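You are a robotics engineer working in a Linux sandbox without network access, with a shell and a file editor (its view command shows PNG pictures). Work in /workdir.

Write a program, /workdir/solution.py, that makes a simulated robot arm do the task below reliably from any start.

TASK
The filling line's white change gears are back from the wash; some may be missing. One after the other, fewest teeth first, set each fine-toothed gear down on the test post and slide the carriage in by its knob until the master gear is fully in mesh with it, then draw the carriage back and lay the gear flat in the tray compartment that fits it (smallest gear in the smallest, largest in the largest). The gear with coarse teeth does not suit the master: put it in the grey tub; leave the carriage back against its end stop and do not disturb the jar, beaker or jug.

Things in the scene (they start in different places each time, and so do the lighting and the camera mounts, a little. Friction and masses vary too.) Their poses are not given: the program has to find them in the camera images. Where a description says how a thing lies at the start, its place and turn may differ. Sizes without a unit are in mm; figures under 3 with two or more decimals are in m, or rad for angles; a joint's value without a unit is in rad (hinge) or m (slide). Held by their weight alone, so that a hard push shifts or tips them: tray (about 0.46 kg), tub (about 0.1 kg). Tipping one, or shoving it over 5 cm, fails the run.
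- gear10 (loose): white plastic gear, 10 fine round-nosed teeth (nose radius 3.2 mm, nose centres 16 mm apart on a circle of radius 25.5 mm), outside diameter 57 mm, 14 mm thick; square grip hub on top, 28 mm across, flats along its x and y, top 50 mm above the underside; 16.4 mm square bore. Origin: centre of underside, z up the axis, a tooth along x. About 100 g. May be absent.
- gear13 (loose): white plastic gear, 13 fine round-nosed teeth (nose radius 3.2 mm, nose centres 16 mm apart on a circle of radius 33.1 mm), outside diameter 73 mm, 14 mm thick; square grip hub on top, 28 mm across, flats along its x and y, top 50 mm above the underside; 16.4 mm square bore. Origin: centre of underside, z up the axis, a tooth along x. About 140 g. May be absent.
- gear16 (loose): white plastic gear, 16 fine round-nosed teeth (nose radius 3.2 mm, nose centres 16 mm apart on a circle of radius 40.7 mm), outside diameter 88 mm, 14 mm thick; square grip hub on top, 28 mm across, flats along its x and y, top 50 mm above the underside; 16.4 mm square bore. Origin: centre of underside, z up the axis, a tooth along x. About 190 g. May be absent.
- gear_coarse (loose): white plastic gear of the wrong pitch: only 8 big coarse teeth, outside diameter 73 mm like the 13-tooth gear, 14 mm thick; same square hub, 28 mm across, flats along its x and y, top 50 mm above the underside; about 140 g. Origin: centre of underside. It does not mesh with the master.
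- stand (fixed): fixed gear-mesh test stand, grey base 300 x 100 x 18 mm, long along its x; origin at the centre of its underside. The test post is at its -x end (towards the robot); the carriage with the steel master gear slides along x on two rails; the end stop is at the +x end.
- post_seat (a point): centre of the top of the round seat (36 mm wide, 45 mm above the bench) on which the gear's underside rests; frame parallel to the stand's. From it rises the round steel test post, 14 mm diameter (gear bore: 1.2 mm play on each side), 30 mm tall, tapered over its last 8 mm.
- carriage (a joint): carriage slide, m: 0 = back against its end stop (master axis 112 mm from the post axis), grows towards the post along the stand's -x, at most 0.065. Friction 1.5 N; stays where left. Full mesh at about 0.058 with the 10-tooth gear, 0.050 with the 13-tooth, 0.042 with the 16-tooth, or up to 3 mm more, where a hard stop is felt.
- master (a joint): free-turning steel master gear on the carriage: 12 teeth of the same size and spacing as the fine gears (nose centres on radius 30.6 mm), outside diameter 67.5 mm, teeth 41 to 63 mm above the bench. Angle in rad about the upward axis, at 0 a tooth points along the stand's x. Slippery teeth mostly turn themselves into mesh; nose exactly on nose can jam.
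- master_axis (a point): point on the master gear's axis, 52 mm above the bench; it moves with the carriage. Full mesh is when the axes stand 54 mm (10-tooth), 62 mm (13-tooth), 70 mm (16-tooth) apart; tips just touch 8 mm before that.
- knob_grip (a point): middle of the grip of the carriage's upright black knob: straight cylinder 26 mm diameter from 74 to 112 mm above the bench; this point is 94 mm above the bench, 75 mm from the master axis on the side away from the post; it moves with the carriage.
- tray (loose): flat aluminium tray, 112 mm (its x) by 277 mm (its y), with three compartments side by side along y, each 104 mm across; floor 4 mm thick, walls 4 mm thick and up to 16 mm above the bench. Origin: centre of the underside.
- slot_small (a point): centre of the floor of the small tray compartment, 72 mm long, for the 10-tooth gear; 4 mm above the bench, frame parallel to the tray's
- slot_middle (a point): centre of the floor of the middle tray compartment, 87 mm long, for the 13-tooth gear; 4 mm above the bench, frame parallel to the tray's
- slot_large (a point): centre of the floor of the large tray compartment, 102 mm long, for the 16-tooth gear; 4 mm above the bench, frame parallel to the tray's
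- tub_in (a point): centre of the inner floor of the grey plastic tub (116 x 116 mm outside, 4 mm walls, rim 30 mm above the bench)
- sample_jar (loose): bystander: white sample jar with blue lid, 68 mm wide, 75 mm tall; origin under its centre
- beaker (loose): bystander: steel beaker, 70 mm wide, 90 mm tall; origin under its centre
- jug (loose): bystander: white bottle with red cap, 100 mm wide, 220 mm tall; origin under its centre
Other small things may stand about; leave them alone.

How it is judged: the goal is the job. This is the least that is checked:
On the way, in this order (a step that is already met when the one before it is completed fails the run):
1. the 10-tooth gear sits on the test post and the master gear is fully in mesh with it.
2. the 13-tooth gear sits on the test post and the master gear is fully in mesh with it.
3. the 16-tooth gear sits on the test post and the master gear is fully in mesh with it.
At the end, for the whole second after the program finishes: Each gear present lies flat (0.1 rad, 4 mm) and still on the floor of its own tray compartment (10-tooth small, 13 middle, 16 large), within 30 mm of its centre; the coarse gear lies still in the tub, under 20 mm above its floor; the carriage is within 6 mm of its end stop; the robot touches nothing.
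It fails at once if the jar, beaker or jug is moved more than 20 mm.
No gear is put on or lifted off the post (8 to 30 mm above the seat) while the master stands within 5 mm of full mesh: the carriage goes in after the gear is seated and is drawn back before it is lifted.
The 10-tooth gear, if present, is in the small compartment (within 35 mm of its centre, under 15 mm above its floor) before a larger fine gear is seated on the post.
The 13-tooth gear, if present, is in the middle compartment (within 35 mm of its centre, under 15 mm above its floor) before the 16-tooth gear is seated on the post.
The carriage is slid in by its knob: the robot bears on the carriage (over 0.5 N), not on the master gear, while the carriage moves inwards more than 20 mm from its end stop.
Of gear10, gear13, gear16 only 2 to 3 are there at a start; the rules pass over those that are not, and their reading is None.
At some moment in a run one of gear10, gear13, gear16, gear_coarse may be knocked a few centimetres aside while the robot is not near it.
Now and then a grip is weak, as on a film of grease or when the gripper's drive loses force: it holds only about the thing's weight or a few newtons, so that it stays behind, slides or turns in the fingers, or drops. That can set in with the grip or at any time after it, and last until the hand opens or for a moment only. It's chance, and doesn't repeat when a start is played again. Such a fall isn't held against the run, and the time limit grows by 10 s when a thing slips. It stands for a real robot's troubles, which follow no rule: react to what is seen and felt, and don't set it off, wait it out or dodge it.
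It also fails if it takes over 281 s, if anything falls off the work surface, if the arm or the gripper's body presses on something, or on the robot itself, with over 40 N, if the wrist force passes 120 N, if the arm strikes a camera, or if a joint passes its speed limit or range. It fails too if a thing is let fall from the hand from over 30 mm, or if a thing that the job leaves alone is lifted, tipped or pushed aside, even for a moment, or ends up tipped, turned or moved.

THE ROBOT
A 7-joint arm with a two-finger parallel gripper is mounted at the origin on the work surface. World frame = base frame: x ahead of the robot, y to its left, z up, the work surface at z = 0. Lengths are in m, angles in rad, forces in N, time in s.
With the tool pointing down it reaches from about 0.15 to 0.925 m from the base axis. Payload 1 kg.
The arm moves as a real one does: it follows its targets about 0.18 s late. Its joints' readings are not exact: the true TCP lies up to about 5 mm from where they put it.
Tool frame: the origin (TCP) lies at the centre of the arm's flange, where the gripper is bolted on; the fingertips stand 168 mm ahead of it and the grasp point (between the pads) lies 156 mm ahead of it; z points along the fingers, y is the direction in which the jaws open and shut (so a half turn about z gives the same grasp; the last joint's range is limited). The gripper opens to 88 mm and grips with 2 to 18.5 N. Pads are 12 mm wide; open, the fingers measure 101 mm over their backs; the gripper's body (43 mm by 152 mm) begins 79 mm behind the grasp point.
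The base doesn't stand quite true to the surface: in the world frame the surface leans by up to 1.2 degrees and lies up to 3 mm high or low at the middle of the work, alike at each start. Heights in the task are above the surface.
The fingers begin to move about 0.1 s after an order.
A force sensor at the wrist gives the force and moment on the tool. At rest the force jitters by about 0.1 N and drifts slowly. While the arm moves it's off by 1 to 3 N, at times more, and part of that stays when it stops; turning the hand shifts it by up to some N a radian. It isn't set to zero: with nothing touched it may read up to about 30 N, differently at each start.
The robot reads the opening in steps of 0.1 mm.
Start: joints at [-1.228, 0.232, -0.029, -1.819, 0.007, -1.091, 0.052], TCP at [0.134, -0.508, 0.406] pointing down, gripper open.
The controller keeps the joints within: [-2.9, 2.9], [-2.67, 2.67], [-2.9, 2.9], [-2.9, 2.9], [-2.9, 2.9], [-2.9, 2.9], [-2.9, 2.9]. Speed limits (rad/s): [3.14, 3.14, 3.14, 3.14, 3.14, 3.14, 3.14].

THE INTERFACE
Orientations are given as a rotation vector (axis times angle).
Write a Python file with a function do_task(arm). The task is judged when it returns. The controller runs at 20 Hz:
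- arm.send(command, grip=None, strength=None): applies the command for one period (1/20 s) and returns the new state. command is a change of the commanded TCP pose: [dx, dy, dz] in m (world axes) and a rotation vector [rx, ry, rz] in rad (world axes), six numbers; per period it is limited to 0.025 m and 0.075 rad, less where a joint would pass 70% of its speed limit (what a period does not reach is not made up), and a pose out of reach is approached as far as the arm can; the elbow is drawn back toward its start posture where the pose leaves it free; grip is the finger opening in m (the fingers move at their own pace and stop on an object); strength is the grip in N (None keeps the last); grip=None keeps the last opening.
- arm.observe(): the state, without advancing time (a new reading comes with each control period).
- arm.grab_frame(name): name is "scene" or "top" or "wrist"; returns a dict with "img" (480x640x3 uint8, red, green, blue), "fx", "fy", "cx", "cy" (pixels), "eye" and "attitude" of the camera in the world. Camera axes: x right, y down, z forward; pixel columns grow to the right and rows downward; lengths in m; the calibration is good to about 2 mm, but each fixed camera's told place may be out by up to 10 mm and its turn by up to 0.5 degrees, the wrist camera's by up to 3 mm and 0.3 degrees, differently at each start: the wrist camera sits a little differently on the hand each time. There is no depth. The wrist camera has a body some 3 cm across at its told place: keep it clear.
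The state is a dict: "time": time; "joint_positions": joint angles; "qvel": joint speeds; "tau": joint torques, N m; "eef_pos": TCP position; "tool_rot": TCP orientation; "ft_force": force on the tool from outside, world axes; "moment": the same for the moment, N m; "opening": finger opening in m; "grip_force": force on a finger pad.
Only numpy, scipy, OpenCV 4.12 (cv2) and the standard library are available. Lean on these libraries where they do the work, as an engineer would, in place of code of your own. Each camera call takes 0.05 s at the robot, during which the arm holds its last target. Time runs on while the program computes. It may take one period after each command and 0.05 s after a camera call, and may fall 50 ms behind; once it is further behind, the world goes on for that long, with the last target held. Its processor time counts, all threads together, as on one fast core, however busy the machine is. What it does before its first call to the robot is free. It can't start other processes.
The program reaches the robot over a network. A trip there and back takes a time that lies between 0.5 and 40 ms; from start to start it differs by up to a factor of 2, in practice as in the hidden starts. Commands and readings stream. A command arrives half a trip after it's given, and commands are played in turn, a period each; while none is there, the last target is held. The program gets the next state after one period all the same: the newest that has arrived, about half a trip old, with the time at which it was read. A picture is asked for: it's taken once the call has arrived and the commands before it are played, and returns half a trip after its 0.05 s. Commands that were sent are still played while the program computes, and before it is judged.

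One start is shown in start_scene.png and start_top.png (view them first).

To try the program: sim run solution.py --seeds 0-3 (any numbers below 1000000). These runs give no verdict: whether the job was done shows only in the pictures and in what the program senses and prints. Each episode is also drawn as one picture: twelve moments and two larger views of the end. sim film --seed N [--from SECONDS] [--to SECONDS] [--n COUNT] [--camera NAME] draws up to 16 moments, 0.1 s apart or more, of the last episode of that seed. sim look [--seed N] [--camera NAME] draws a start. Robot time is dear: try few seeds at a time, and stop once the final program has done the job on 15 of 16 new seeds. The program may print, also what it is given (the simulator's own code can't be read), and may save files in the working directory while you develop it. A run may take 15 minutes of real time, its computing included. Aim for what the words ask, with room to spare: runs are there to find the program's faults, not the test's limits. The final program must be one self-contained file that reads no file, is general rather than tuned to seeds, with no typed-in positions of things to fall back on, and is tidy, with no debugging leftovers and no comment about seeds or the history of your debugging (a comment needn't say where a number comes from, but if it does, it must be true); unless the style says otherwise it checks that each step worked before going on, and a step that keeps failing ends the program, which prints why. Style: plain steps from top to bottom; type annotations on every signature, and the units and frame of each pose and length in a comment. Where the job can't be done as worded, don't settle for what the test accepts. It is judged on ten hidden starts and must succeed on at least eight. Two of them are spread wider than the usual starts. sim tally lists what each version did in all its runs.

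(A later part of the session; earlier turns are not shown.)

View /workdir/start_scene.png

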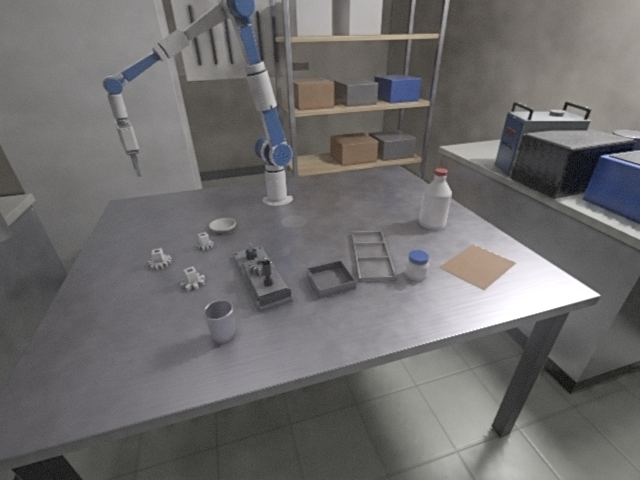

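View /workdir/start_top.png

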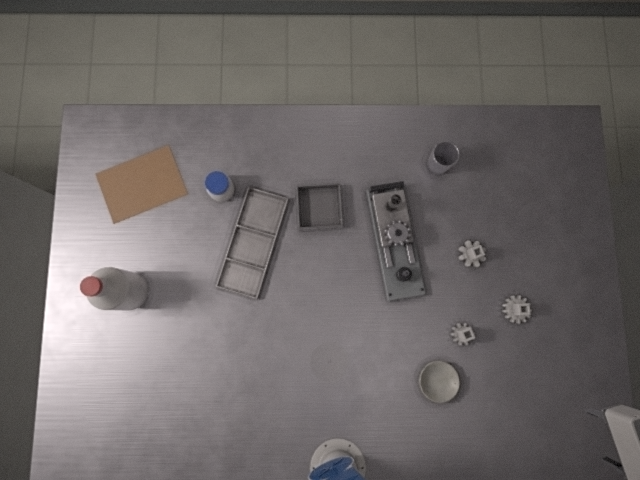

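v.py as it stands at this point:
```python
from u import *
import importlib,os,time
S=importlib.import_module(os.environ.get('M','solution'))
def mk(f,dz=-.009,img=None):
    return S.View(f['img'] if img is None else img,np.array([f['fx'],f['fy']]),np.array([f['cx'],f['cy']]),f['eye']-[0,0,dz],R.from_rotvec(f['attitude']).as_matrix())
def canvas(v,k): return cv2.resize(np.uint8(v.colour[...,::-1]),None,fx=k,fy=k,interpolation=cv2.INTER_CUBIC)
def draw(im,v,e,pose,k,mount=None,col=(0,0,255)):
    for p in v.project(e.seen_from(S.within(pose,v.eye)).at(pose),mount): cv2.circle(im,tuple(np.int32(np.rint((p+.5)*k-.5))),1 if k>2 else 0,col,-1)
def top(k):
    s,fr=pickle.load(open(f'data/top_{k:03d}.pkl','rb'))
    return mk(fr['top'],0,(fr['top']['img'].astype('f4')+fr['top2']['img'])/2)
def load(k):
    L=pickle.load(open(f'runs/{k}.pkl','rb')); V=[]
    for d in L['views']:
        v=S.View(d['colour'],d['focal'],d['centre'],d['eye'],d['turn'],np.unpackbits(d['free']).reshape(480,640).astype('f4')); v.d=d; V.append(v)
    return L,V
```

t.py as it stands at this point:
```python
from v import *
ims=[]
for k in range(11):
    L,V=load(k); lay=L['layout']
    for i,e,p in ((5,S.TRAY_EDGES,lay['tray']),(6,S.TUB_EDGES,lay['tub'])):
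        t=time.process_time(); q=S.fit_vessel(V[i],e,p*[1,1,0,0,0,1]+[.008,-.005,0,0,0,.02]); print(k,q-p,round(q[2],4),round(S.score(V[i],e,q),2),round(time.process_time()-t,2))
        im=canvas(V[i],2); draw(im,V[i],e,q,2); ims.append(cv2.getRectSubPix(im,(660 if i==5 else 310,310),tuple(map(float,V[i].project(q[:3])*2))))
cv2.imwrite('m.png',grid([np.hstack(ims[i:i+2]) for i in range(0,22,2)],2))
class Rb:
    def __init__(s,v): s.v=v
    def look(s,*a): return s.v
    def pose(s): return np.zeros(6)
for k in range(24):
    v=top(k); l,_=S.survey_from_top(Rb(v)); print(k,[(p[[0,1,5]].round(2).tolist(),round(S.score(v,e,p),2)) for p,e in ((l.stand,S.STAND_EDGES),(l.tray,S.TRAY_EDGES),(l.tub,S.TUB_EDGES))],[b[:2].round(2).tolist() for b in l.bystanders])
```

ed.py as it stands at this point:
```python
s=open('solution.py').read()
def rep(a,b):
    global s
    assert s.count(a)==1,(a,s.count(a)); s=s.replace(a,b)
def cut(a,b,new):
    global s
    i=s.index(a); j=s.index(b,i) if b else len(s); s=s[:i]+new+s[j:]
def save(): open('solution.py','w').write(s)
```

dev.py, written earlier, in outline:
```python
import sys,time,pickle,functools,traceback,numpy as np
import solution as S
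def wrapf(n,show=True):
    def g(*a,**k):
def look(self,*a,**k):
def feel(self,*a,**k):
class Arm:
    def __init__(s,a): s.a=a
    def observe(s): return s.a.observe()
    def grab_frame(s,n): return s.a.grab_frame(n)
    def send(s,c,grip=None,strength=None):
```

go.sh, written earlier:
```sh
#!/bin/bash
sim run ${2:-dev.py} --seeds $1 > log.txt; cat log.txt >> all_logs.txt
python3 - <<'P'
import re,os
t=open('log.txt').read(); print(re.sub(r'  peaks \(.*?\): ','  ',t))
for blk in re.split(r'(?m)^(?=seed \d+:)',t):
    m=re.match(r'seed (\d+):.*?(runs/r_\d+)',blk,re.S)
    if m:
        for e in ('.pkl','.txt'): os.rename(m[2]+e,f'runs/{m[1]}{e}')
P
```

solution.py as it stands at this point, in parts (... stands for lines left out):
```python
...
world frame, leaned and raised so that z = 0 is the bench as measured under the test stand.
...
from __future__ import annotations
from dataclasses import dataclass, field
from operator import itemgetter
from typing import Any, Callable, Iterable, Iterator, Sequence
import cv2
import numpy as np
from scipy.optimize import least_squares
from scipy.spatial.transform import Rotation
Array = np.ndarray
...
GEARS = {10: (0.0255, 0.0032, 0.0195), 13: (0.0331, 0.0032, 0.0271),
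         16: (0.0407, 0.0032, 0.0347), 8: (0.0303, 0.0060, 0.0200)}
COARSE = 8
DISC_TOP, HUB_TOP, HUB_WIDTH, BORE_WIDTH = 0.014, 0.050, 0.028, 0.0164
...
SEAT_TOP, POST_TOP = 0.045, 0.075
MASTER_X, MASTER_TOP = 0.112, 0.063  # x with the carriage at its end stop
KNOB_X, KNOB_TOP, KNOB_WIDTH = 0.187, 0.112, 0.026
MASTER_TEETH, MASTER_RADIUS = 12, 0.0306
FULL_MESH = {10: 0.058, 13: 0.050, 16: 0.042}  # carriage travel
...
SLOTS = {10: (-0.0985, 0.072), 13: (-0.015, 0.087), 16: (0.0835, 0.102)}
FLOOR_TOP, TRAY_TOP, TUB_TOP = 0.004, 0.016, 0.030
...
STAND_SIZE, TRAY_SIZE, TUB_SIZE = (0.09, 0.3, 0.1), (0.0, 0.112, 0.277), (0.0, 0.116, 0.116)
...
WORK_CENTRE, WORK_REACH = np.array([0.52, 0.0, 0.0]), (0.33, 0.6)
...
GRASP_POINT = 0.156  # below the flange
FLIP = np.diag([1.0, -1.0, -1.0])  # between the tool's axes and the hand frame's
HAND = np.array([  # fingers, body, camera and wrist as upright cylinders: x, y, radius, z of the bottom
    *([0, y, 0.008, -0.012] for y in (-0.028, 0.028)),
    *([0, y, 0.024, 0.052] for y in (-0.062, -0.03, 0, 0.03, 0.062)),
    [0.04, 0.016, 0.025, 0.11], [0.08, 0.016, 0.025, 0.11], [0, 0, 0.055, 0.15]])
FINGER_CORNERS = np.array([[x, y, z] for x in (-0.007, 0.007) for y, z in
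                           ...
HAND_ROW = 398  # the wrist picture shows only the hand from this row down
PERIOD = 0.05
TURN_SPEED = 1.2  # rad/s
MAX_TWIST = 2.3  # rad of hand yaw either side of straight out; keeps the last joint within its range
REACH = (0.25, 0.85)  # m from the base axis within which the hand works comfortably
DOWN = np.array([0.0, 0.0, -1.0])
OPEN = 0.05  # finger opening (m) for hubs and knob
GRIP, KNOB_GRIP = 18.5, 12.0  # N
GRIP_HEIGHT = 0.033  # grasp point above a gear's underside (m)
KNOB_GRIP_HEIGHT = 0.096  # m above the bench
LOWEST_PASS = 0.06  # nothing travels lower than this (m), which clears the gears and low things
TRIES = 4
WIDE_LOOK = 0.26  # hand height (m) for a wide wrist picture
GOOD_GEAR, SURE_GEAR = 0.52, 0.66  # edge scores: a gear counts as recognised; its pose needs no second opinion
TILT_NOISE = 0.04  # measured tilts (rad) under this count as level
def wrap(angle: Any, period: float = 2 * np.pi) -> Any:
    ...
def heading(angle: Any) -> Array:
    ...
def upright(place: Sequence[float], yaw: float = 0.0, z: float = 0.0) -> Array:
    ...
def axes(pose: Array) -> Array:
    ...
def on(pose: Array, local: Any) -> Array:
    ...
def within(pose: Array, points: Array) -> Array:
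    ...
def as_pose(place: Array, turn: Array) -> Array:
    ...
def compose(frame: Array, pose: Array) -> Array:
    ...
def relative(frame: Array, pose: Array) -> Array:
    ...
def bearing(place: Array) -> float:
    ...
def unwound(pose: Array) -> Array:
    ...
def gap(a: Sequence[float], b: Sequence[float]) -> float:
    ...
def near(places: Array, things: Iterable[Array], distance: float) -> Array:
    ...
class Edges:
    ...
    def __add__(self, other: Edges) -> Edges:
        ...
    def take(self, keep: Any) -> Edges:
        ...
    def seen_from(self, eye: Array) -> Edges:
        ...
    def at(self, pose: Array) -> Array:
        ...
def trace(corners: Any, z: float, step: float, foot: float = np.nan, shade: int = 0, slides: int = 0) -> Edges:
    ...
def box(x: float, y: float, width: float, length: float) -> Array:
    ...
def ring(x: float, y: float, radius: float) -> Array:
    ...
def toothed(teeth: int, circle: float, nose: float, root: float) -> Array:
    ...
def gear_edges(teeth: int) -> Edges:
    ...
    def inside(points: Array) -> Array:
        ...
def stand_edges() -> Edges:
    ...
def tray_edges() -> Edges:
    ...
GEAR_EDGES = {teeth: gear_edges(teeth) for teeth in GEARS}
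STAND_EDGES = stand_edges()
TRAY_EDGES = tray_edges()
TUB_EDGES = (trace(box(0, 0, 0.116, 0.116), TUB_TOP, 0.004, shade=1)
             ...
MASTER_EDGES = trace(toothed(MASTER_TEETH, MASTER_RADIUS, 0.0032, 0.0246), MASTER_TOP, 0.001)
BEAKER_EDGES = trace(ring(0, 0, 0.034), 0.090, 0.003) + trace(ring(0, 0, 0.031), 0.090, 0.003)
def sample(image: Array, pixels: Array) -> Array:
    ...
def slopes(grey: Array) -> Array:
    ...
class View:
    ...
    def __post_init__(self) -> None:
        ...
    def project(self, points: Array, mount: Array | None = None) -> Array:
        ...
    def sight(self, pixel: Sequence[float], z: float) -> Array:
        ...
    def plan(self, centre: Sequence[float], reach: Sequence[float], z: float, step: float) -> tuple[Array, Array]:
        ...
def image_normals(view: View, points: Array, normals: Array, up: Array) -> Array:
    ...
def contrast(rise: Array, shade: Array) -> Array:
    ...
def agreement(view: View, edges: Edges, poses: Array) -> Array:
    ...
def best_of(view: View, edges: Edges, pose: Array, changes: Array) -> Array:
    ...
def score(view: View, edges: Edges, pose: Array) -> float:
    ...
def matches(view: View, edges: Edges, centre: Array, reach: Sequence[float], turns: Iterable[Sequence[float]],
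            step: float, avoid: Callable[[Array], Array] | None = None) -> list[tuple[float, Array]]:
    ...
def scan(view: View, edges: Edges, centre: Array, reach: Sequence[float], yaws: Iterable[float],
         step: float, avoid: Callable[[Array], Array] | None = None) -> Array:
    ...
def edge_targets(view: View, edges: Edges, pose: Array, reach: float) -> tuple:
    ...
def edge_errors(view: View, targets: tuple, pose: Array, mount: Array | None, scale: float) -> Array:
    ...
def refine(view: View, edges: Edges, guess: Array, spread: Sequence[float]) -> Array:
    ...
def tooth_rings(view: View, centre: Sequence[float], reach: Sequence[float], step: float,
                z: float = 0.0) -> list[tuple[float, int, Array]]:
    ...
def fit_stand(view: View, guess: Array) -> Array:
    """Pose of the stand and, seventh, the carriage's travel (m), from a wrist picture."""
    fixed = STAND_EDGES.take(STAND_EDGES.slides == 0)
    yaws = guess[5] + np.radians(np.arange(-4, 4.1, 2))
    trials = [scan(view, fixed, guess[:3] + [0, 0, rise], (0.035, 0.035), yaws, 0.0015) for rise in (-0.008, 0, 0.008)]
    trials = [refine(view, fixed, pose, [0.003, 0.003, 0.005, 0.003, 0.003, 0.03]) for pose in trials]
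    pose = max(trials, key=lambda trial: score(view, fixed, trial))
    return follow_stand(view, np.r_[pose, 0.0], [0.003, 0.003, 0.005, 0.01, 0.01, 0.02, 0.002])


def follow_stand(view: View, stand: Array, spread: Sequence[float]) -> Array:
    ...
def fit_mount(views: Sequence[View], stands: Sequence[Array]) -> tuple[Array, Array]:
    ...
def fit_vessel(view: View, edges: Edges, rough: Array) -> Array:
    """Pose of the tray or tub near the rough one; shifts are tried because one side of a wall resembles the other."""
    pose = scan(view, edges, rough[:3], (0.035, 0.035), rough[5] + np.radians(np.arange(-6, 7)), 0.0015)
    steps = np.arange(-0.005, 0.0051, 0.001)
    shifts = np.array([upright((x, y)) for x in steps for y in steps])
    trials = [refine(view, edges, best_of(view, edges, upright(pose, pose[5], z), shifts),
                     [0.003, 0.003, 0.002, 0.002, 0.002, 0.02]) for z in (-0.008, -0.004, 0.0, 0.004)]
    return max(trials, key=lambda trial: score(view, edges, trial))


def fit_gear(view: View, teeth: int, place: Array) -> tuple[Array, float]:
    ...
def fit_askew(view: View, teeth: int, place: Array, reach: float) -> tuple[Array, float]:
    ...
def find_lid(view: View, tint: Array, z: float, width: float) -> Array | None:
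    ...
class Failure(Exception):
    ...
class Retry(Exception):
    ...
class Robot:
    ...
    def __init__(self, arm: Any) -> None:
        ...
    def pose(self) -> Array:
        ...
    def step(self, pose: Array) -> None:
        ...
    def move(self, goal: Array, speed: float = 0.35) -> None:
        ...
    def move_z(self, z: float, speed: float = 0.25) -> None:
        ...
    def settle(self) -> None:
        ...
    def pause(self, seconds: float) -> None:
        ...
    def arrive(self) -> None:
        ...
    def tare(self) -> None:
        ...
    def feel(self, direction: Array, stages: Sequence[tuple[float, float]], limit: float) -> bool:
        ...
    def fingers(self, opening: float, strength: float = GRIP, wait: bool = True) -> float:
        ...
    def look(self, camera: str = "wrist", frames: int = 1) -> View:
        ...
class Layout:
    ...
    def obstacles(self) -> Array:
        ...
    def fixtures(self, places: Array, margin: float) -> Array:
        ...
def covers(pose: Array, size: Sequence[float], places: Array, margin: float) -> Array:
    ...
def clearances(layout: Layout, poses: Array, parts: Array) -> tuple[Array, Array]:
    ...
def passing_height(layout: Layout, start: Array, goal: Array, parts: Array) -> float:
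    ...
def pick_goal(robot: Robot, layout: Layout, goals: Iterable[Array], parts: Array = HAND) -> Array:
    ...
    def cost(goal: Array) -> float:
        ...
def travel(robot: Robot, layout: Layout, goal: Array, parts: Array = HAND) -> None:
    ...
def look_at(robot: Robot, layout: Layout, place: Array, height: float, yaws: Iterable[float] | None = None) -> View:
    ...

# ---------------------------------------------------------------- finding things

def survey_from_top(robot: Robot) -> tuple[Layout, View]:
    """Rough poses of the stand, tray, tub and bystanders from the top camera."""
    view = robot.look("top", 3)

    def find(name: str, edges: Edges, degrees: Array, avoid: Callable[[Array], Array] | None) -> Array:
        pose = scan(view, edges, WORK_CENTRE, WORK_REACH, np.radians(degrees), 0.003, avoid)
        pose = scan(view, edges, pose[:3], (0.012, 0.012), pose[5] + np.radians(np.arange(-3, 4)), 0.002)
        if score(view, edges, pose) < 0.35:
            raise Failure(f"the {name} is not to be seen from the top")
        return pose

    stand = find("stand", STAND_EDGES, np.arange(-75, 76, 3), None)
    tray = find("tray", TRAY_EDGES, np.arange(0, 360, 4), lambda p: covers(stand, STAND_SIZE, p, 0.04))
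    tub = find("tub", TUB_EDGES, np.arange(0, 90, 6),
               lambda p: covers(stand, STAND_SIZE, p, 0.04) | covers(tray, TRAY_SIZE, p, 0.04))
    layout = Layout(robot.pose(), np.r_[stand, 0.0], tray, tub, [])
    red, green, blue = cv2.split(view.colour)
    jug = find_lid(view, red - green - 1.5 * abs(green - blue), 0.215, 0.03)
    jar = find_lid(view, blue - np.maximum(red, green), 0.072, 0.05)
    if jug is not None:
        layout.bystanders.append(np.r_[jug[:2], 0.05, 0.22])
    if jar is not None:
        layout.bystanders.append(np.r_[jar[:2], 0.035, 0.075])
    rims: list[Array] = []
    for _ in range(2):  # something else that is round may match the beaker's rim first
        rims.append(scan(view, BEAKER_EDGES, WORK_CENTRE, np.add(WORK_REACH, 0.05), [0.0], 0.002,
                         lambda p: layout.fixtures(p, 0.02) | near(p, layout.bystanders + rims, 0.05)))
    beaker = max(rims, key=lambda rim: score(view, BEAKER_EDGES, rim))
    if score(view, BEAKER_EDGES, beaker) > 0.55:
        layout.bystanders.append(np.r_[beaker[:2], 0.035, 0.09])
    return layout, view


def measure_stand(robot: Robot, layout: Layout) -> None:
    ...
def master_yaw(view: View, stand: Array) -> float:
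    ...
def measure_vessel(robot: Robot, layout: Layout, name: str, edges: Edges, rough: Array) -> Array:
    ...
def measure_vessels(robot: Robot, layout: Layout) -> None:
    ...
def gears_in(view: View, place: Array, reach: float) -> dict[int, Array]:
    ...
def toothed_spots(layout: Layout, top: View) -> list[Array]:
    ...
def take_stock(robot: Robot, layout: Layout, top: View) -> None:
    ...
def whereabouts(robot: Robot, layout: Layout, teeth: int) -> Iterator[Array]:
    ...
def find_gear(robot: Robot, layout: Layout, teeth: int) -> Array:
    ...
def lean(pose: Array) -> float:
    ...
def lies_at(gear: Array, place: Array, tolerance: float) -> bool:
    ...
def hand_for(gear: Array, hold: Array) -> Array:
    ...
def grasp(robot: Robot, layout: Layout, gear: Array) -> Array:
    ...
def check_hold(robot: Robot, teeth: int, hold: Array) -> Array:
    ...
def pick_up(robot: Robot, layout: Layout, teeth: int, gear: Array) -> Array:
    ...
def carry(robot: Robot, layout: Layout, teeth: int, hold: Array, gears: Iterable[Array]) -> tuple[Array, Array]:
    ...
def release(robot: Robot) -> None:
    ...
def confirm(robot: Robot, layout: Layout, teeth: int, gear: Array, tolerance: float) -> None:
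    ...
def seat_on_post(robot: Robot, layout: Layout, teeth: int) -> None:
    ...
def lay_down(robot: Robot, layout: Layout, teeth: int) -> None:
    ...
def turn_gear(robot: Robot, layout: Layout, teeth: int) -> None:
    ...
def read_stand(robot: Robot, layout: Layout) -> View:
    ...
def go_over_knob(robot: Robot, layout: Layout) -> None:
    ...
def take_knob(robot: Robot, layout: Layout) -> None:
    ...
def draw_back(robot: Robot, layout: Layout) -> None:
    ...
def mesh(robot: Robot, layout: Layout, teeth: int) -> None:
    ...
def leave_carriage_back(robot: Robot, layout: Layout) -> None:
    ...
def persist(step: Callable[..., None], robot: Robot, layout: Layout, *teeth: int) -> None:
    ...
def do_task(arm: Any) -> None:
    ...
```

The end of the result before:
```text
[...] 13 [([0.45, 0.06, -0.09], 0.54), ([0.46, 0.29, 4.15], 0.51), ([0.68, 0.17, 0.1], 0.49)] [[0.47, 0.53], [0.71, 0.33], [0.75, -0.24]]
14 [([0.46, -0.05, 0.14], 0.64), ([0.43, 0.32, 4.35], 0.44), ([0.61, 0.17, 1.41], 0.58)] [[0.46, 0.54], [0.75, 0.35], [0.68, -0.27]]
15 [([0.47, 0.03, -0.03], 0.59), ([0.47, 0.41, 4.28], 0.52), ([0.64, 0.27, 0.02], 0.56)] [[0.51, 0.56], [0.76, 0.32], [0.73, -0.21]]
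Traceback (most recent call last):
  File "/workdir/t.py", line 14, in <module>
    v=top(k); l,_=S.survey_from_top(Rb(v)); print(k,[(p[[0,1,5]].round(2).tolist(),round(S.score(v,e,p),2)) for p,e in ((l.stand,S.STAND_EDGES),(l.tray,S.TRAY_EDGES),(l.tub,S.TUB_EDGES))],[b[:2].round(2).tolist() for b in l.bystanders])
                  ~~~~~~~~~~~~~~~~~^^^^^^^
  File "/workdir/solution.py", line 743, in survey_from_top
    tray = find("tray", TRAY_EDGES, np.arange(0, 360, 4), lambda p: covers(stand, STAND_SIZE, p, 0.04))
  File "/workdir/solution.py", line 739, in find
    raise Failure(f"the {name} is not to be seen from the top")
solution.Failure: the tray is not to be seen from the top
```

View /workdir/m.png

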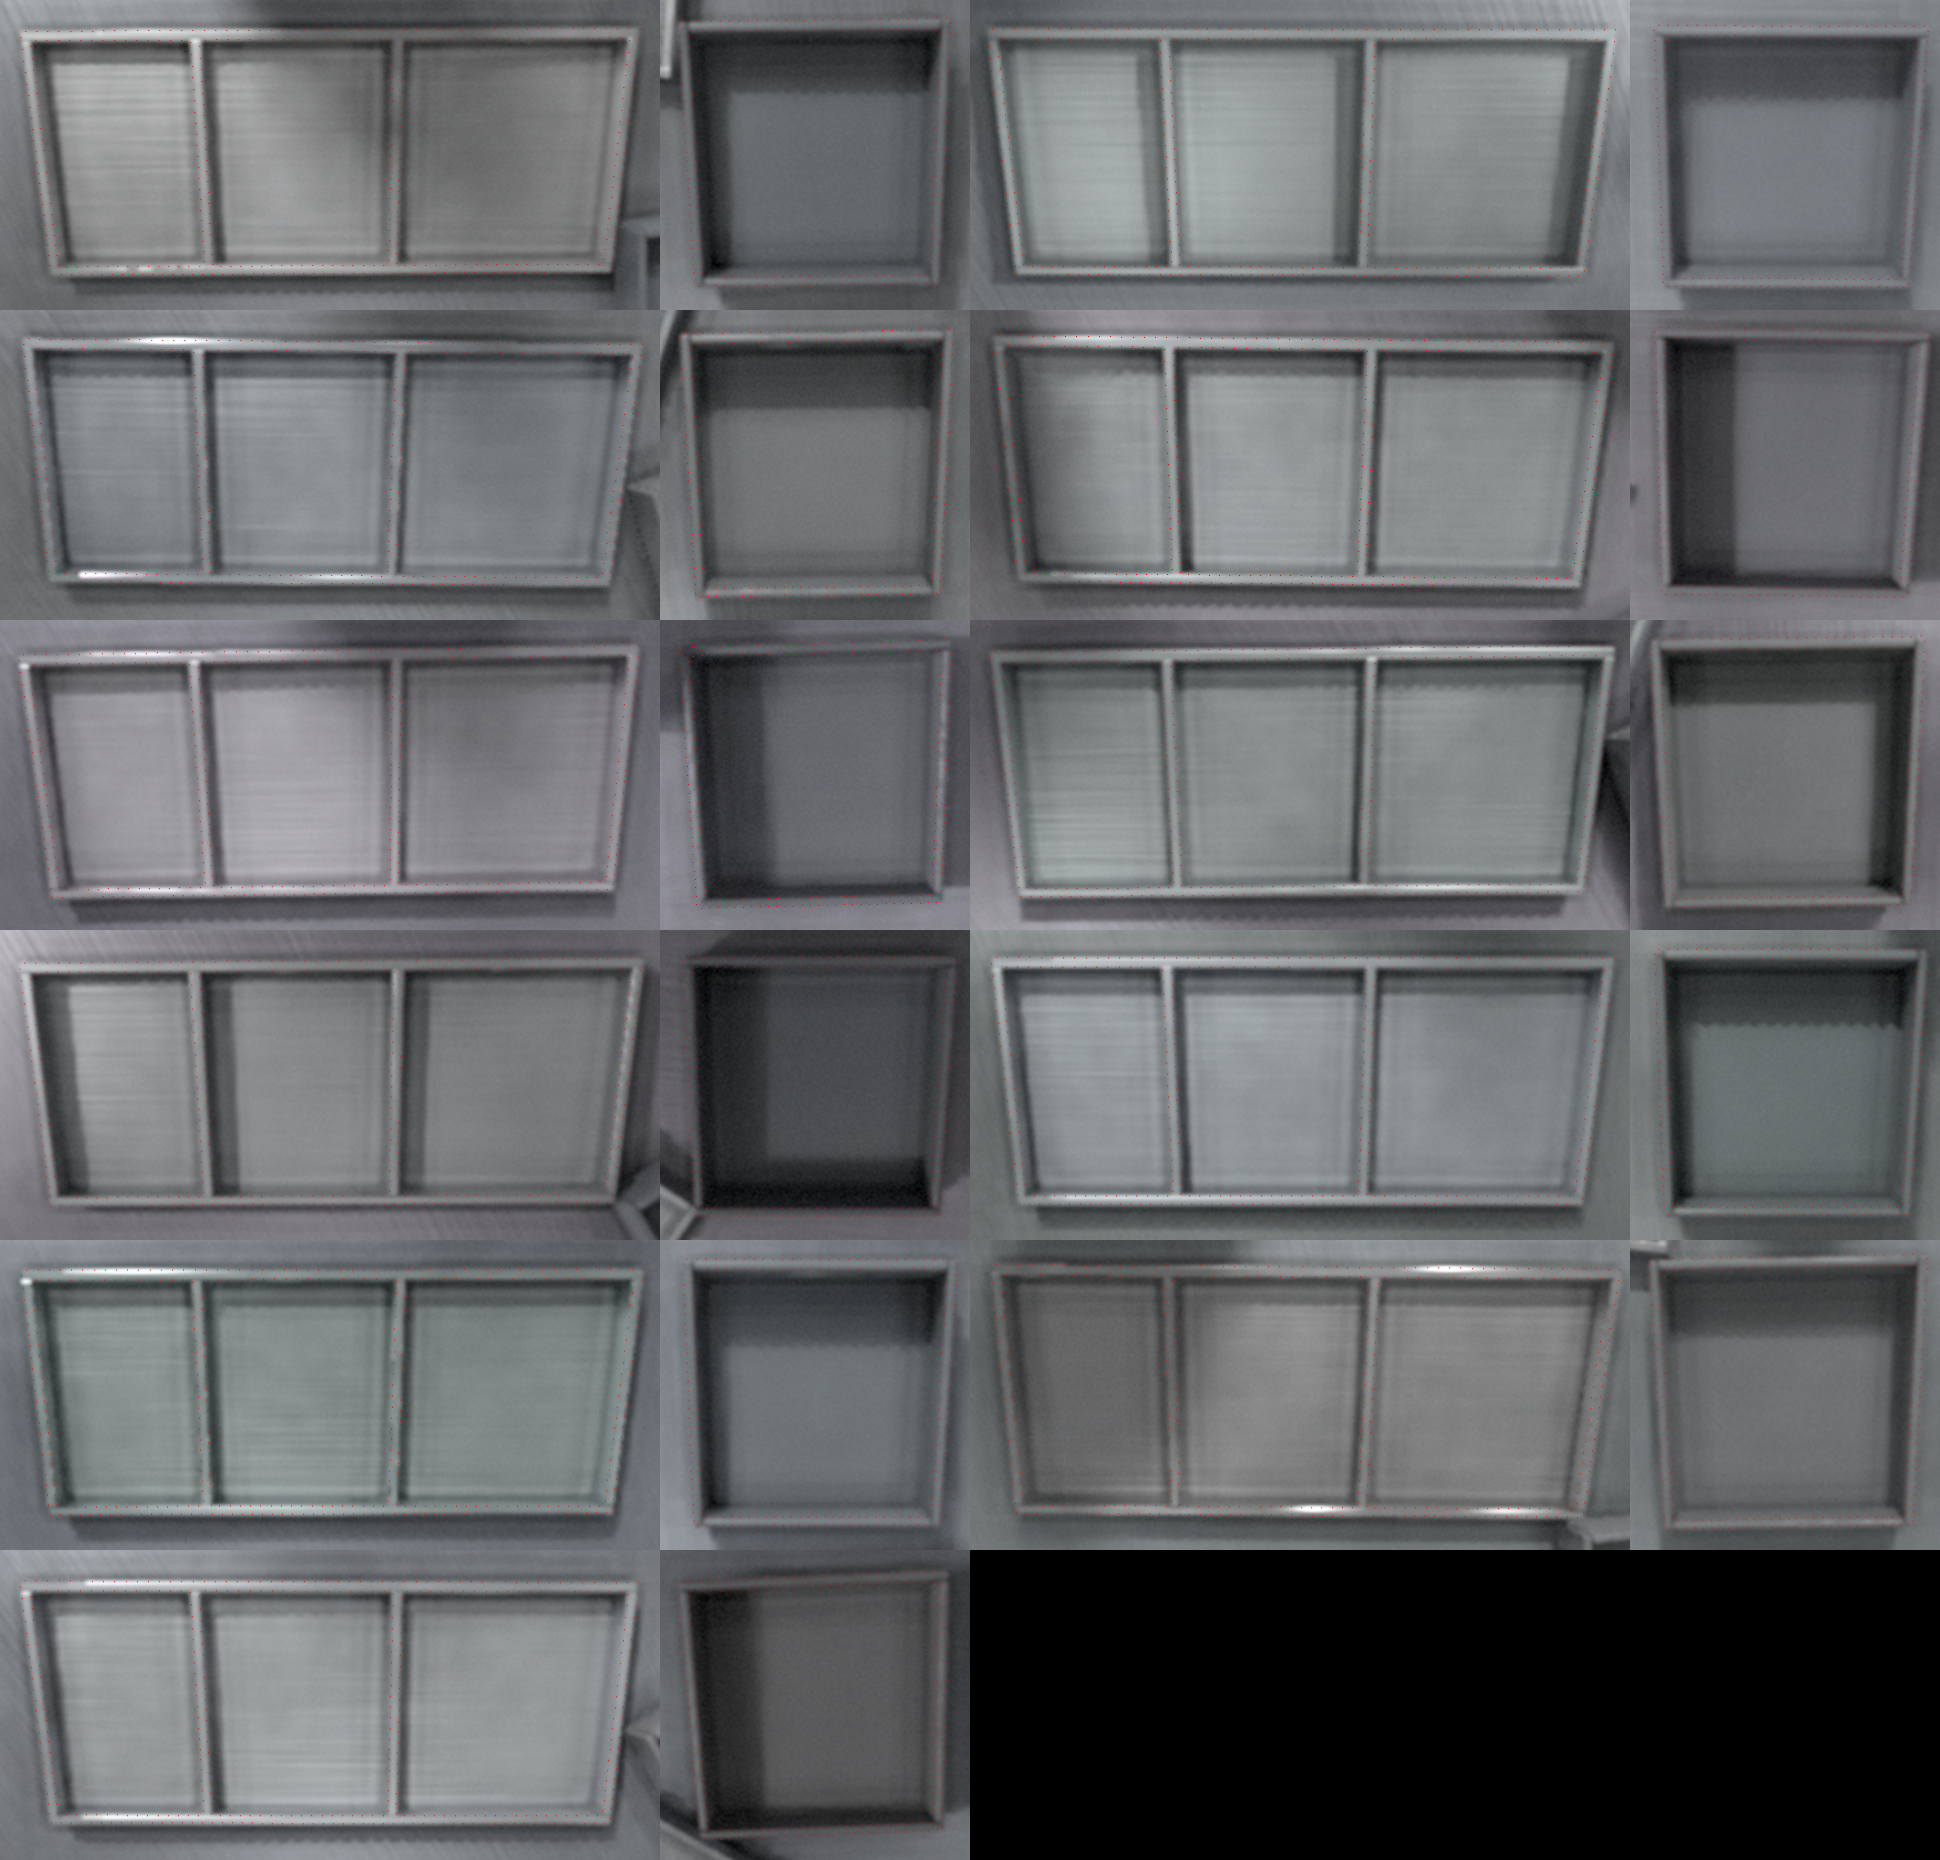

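```bash
cd /workdir; cat > t.py <<'E'
from v import *
for k in range(24):
    v=top(k); o=[]; P=[]
    def M(e,deg,av): return sorted(S.matches(v,e,S.WORK_CENTRE,S.WORK_REACH,[(0,0,y) for y in np.radians(deg)],.003,av),key=lambda x:-x[0])
    for e,deg,av in ((S.STAND_EDGES,np.arange(-75,76,3),None),(S.TRAY_EDGES,np.arange(0,360,4),lambda p:S.covers(P[0],S.STAND_SIZE,p,.04)),(S.TUB_EDGES,np.arange(0,90,6),lambda p:S.covers(P[0],S.STAND_SIZE,p,.04)|S.covers(P[1],S.TRAY_SIZE,p,.04))):
        m=M(e,deg,av); P.append(m[0][1]); m2=M(e,deg,lambda p:S.near(p,[P[-1]],.04)|(av(p) if av else False))
        fl=max([f for f,p in m if abs(S.wrap(p[5]-P[-1][5]))>2]+[0])
        o.append(f'{m[0][0]:.2f} other {m2[0][0]:.2f} d={S.gap(m2[0][1],P[-1]):.2f} flip {fl:.2f} yaw {P[-1][5]:.1f}')
    print(k,' | '.join(o))
E
python3 t.py
```

```text
0 0.51 other 0.29 d=0.07 flip 0.00 yaw -0.2 | 0.60 other 0.40 d=0.04 flip 0.46 yaw 4.4 | 0.69 other 0.34 d=0.08 flip 0.00 yaw 1.4
1 0.54 other 0.30 d=0.06 flip 0.00 yaw 0.2 | 0.70 other 0.44 d=0.06 flip 0.50 yaw 4.3 | 0.77 other 0.63 d=0.04 flip 0.00 yaw 0.0
2 0.56 other 0.28 d=0.40 flip 0.00 yaw -0.2 | 0.62 other 0.44 d=0.04 flip 0.47 yaw 4.2 | 0.64 other 0.42 d=0.36 flip 0.00 yaw 1.5
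3 0.46 other 0.29 d=0.41 flip 0.00 yaw 0.1 | 0.68 other 0.47 d=0.07 flip 0.51 yaw 4.2 | 0.77 other 0.42 d=0.41 flip 0.00 yaw 0.0
4 0.56 other 0.28 d=0.37 flip 0.00 yaw -0.2 | 0.64 other 0.42 d=0.07 flip 0.47 yaw 4.2 | 0.64 other 0.52 d=0.04 flip 0.00 yaw 0.0
5 0.53 other 0.32 d=0.38 flip 0.00 yaw -0.1 | 0.56 other 0.42 d=0.08 flip 0.46 yaw 4.1 | 0.78 other 0.44 d=0.31 flip 0.00 yaw 1.5
6 0.44 other 0.32 d=0.05 flip 0.00 yaw -0.1 | 0.67 other 0.46 d=0.08 flip 0.47 yaw 4.3 | 0.54 other 0.42 d=0.04 flip 0.00 yaw 0.1
7 0.44 other 0.28 d=0.46 flip 0.00 yaw -0.1 | 0.67 other 0.47 d=0.04 flip 0.52 yaw 4.4 | 0.62 other 0.36 d=0.34 flip 0.00 yaw 1.5
8 0.46 other 0.31 d=0.05 flip 0.00 yaw 0.1 | 0.64 other 0.39 d=0.06 flip 0.49 yaw 4.4 | 0.64 other 0.32 d=0.04 flip 0.00 yaw 1.5
9 0.61 other 0.32 d=0.44 flip 0.00 yaw 0.1 | 0.61 other 0.48 d=0.08 flip 0.50 yaw 4.4 | 0.71 other 0.44 d=0.37 flip 0.00 yaw 1.4
10 0.48 other 0.25 d=0.43 flip 0.00 yaw 0.0 | 0.67 other 0.43 d=0.07 flip 0.50 yaw 4.1 | 0.67 other 0.38 d=0.36 flip 0.00 yaw 0.0
11 0.42 other 0.31 d=0.04 flip 0.00 yaw -0.2 | 0.64 other 0.47 d=0.04 flip 0.54 yaw 4.2 | 0.67 other 0.48 d=0.04 flip 0.00 yaw 0.0
12 0.46 other 0.28 d=0.34 flip 0.00 yaw -0.1 | 0.67 other 0.45 d=0.07 flip 0.53 yaw 4.2 | 0.71 other 0.59 d=0.04 flip 0.00 yaw 0.0
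13 0.45 other 0.28 d=0.27 flip 0.00 yaw -0.1 | 0.55 other 0.41 d=0.06 flip 0.42 yaw 4.2 | 0.64 other 0.45 d=0.40 flip 0.00 yaw 0.1
14 0.55 other 0.26 d=0.41 flip 0.00 yaw 0.2 | 0.62 other 0.43 d=0.08 flip 0.49 yaw 4.4 | 0.71 other 0.45 d=0.39 flip 0.00 yaw 1.4
15 0.48 other 0.30 d=0.07 flip 0.00 yaw 0.0 | 0.54 other 0.40 d=0.08 flip 0.44 yaw 4.3 | 0.69 other 0.44 d=0.23 flip 0.00 yaw 0.0
16 0.49 other 0.29 d=0.38 flip 0.00 yaw 0.1 | 0.60 other 0.42 d=0.08 flip 0.47 yaw 4.3 | 0.78 other 0.45 d=0.36 flip 0.00 yaw 0.0
17 0.41 other 0.31 d=0.04 flip 0.00 yaw -0.1 | 0.68 other 0.41 d=0.07 flip 0.51 yaw 4.3 | 0.60 other 0.33 d=0.41 flip 0.00 yaw 0.0
18 0.50 other 0.28 d=0.09 flip 0.00 yaw -0.2 | 0.57 other 0.47 d=0.07 flip 0.47 yaw 4.3 | 0.80 other 0.49 d=0.04 flip 0.00 yaw 0.1
19 0.53 other 0.29 d=0.34 flip 0.00 yaw -0.2 | 0.64 other 0.46 d=0.07 flip 0.50 yaw 4.3 | 0.62 other 0.44 d=0.37 flip 0.00 yaw 0.0
20 0.50 other 0.34 d=0.51 flip 0.00 yaw -0.1 | 0.62 other 0.44 d=0.04 flip 0.47 yaw 4.5 | 0.69 other 0.43 d=0.38 flip 0.00 yaw 1.5
21 0.48 other 0.27 d=0.47 flip 0.00 yaw -0.2 | 0.58 other 0.43 d=0.06 flip 0.48 yaw 4.2 | 0.58 other 0.41 d=0.45 flip 0.00 yaw 0.1
22 0.46 other 0.26 d=0.04 flip 0.00 yaw 0.1 | 0.72 other 0.50 d=0.08 flip 0.51 yaw 4.4 | 0.61 other 0.37 d=0.12 flip 0.00 yaw 1.4
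23 0.48 other 0.28 d=0.22 flip 0.00 yaw -0.2 | 0.66 other 0.44 d=0.08 flip 0.49 yaw 4.2 | 0.64 other 0.36 d=0.34 flip 0.00 yaw 1.5
```

```bash
cd /workdir; python3 - <<'E'
from ed import *
cut('    def find(name: str','    layout = Layout(','''    def find(edges: Edges, degrees: Array, avoid: Callable[[Array], Array] | None) -> Array:
        pose = scan(view, edges, WORK_CENTRE, WORK_REACH, np.radians(degrees), 0.003, avoid)
        return scan(view, edges, pose[:3], (0.012, 0.012), pose[5] + np.radians(np.arange(-3, 4)), 0.002)

    stand = find(STAND_EDGES, np.arange(-76, 77, 2), None)
    tray = find(TRAY_EDGES, np.arange(0, 360, 3), lambda p: covers(stand, STAND_SIZE, p, 0.04))
    tub = find(TUB_EDGES, np.arange(0, 90, 5),
               lambda p: covers(stand, STAND_SIZE, p, 0.04) | covers(tray, TRAY_SIZE, p, 0.04))
''')
rep('''    pose = scan(view, edges, rough[:3], (0.035, 0.035), rough[5] + np.radians(np.arange(-6, 7)), 0.0015)
''','''    yaws = rough[5] + np.radians(np.r_[-9:10, 171:190])
    pose = scan(view, edges, rough[:3], (0.05, 0.05), yaws, 0.0015)
''')
rep('(0.035, 0.035), yaws, 0.0015) for rise','(0.045, 0.045), yaws, 0.0015) for rise')
save()
E
cat > inj.py <<'E'
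import sys; sys.path.insert(0,'/workdir')
import dev, numpy as np, os
S=dev.S; rng=np.random.default_rng(int.from_bytes(os.urandom(4),'little')); plan=dict(left=3,at=None,phase=0)
_carry=S.carry
def carry(robot,layout,teeth,hold,gears):
    gears=list(gears)
    if plan['left'] and rng.random()<.5:
        plan['left']-=1; plan['goal']=gears[0]; plan['robot']=robot; plan['at']=S.gap(robot.target,gears[0])*rng.uniform(0.0,.9)**1.5+.004
    return _carry(robot,layout,teeth,hold,gears)
S.carry=carry
_send=dev.Arm.send
def send(s,c,grip=None,strength=None):
    if plan['at'] is not None and S.gap(plan['robot'].pose(),plan['goal'])<plan['at']:
        plan['at']=None; plan['phase']=5; grip=.031; print('INJECT drop',round(dev.T[0],1),plan['robot'].pose()[:3])
    elif plan['phase']:
        plan['phase']-=1
        if not plan['phase']: grip=0.
    return _send(s,c,grip,strength)
dev.Arm.send=send
_my=S.master_yaw
S.master_yaw=lambda *a:_my(*a)+np.pi/12
do_task=dev.do_task
E
time ./go.sh 11-14 inj.py
```

```text
seed 11: ran (179.18 s, 9.02 s of it while the program computed)
  {'wrist_N': 22.25, 'joint_speed': 0.47}
  printed:
    fine gears present: [10, 13, 16]
    24 s, seat_on_post: the gear slipped out of the fingers
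    10-tooth gear in full mesh, carriage at 61.4 mm
    INJECT drop 51.9 [0.4676 0.2914 0.1236]
    52 s, lay_down: the gear slipped out of the fingers
    INJECT drop 63.8 [0.4562 0.3743 0.0943]
    64 s, lay_down: the gear slipped out of the fingers
    INJECT drop 80.3 [ 0.5302 -0.1565  0.122 ]
    81 s, seat_on_post: the gear slipped out of the fingers
    13-tooth gear in full mesh, carriage at 52.4 mm
    135 s, mesh: the teeth jammed nose on nose
    16-tooth gear in full mesh, carriage at 44.6 mm
    done: every gear was seen in its place and the carriage at its end stop
    runs/r_1799221962698508081
seed 12: ran (83.58 s, 16.52 s of it while the program computed)
  {'wrist_N': 15.91, 'joint_speed': 0.4}
  printed:
    fine gears present: [10, 13, 16]
    10-tooth gear in full mesh, carriage at 60.1 mm
    INJECT drop 49.2 [0.4564 0.153  0.1221]
    50 s, lay_down: the gear slipped out of the fingers
    stopped: the 10-tooth gear is not to be found with its hub up
    runs/r_1799221841260831284
seed 13: ran (100.61 s, 16.68 s of it while the program computed)
  {'wrist_N': 12.49, 'joint_speed': 0.41}
  printed:
    fine gears present: [10, 13, 16]
    49 s, mesh: the teeth jammed nose on nose
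    10-tooth gear in full mesh, carriage at 59.5 mm
    INJECT drop 65.8 [0.4225 0.1589 0.1227]
    66 s, lay_down: the gear slipped out of the fingers
    stopped: the 10-tooth gear is not to be found with its hub up
    runs/r_1799221863871403225
seed 14: ran (164.4 s, 12.78 s of it while the program computed)
  {'wrist_N': 15.68, 'joint_speed': 0.42}
  printed:
    fine gears present: [10, 13, 16]
    10-tooth gear in full mesh, carriage at 60.4 mm
    INJECT drop 61.9 [ 0.466  -0.0637  0.1216]
    62 s, seat_on_post: the gear slipped out of the fingers
    13-tooth gear in full mesh, carriage at 53.6 mm
    INJECT drop 82.9 [0.4333 0.2309 0.123 ]
    83 s, lay_down: the gear slipped out of the fingers
    INJECT drop 99.7 [0.4143 0.3213 0.0948]
    100 s, lay_down: the gear slipped out of the fingers
    16-tooth gear in full mesh, carriage at 46.5 mm
    done: every gear was seen in its place and the carriage at its end stop
    runs/r_1799221933114822373
seed 11 drawn, picture: /workdir/pics/film_45_11.png
seed 12 drawn, picture: /workdir/pics/film_45_12.png
seed 13 drawn, picture: /workdir/pics/film_45_13.png
seed 14 drawn, picture: /workdir/pics/film_45_14.png
4 run


real	3m55.118s
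user	0m0.039s
sys	0m0.028s
```

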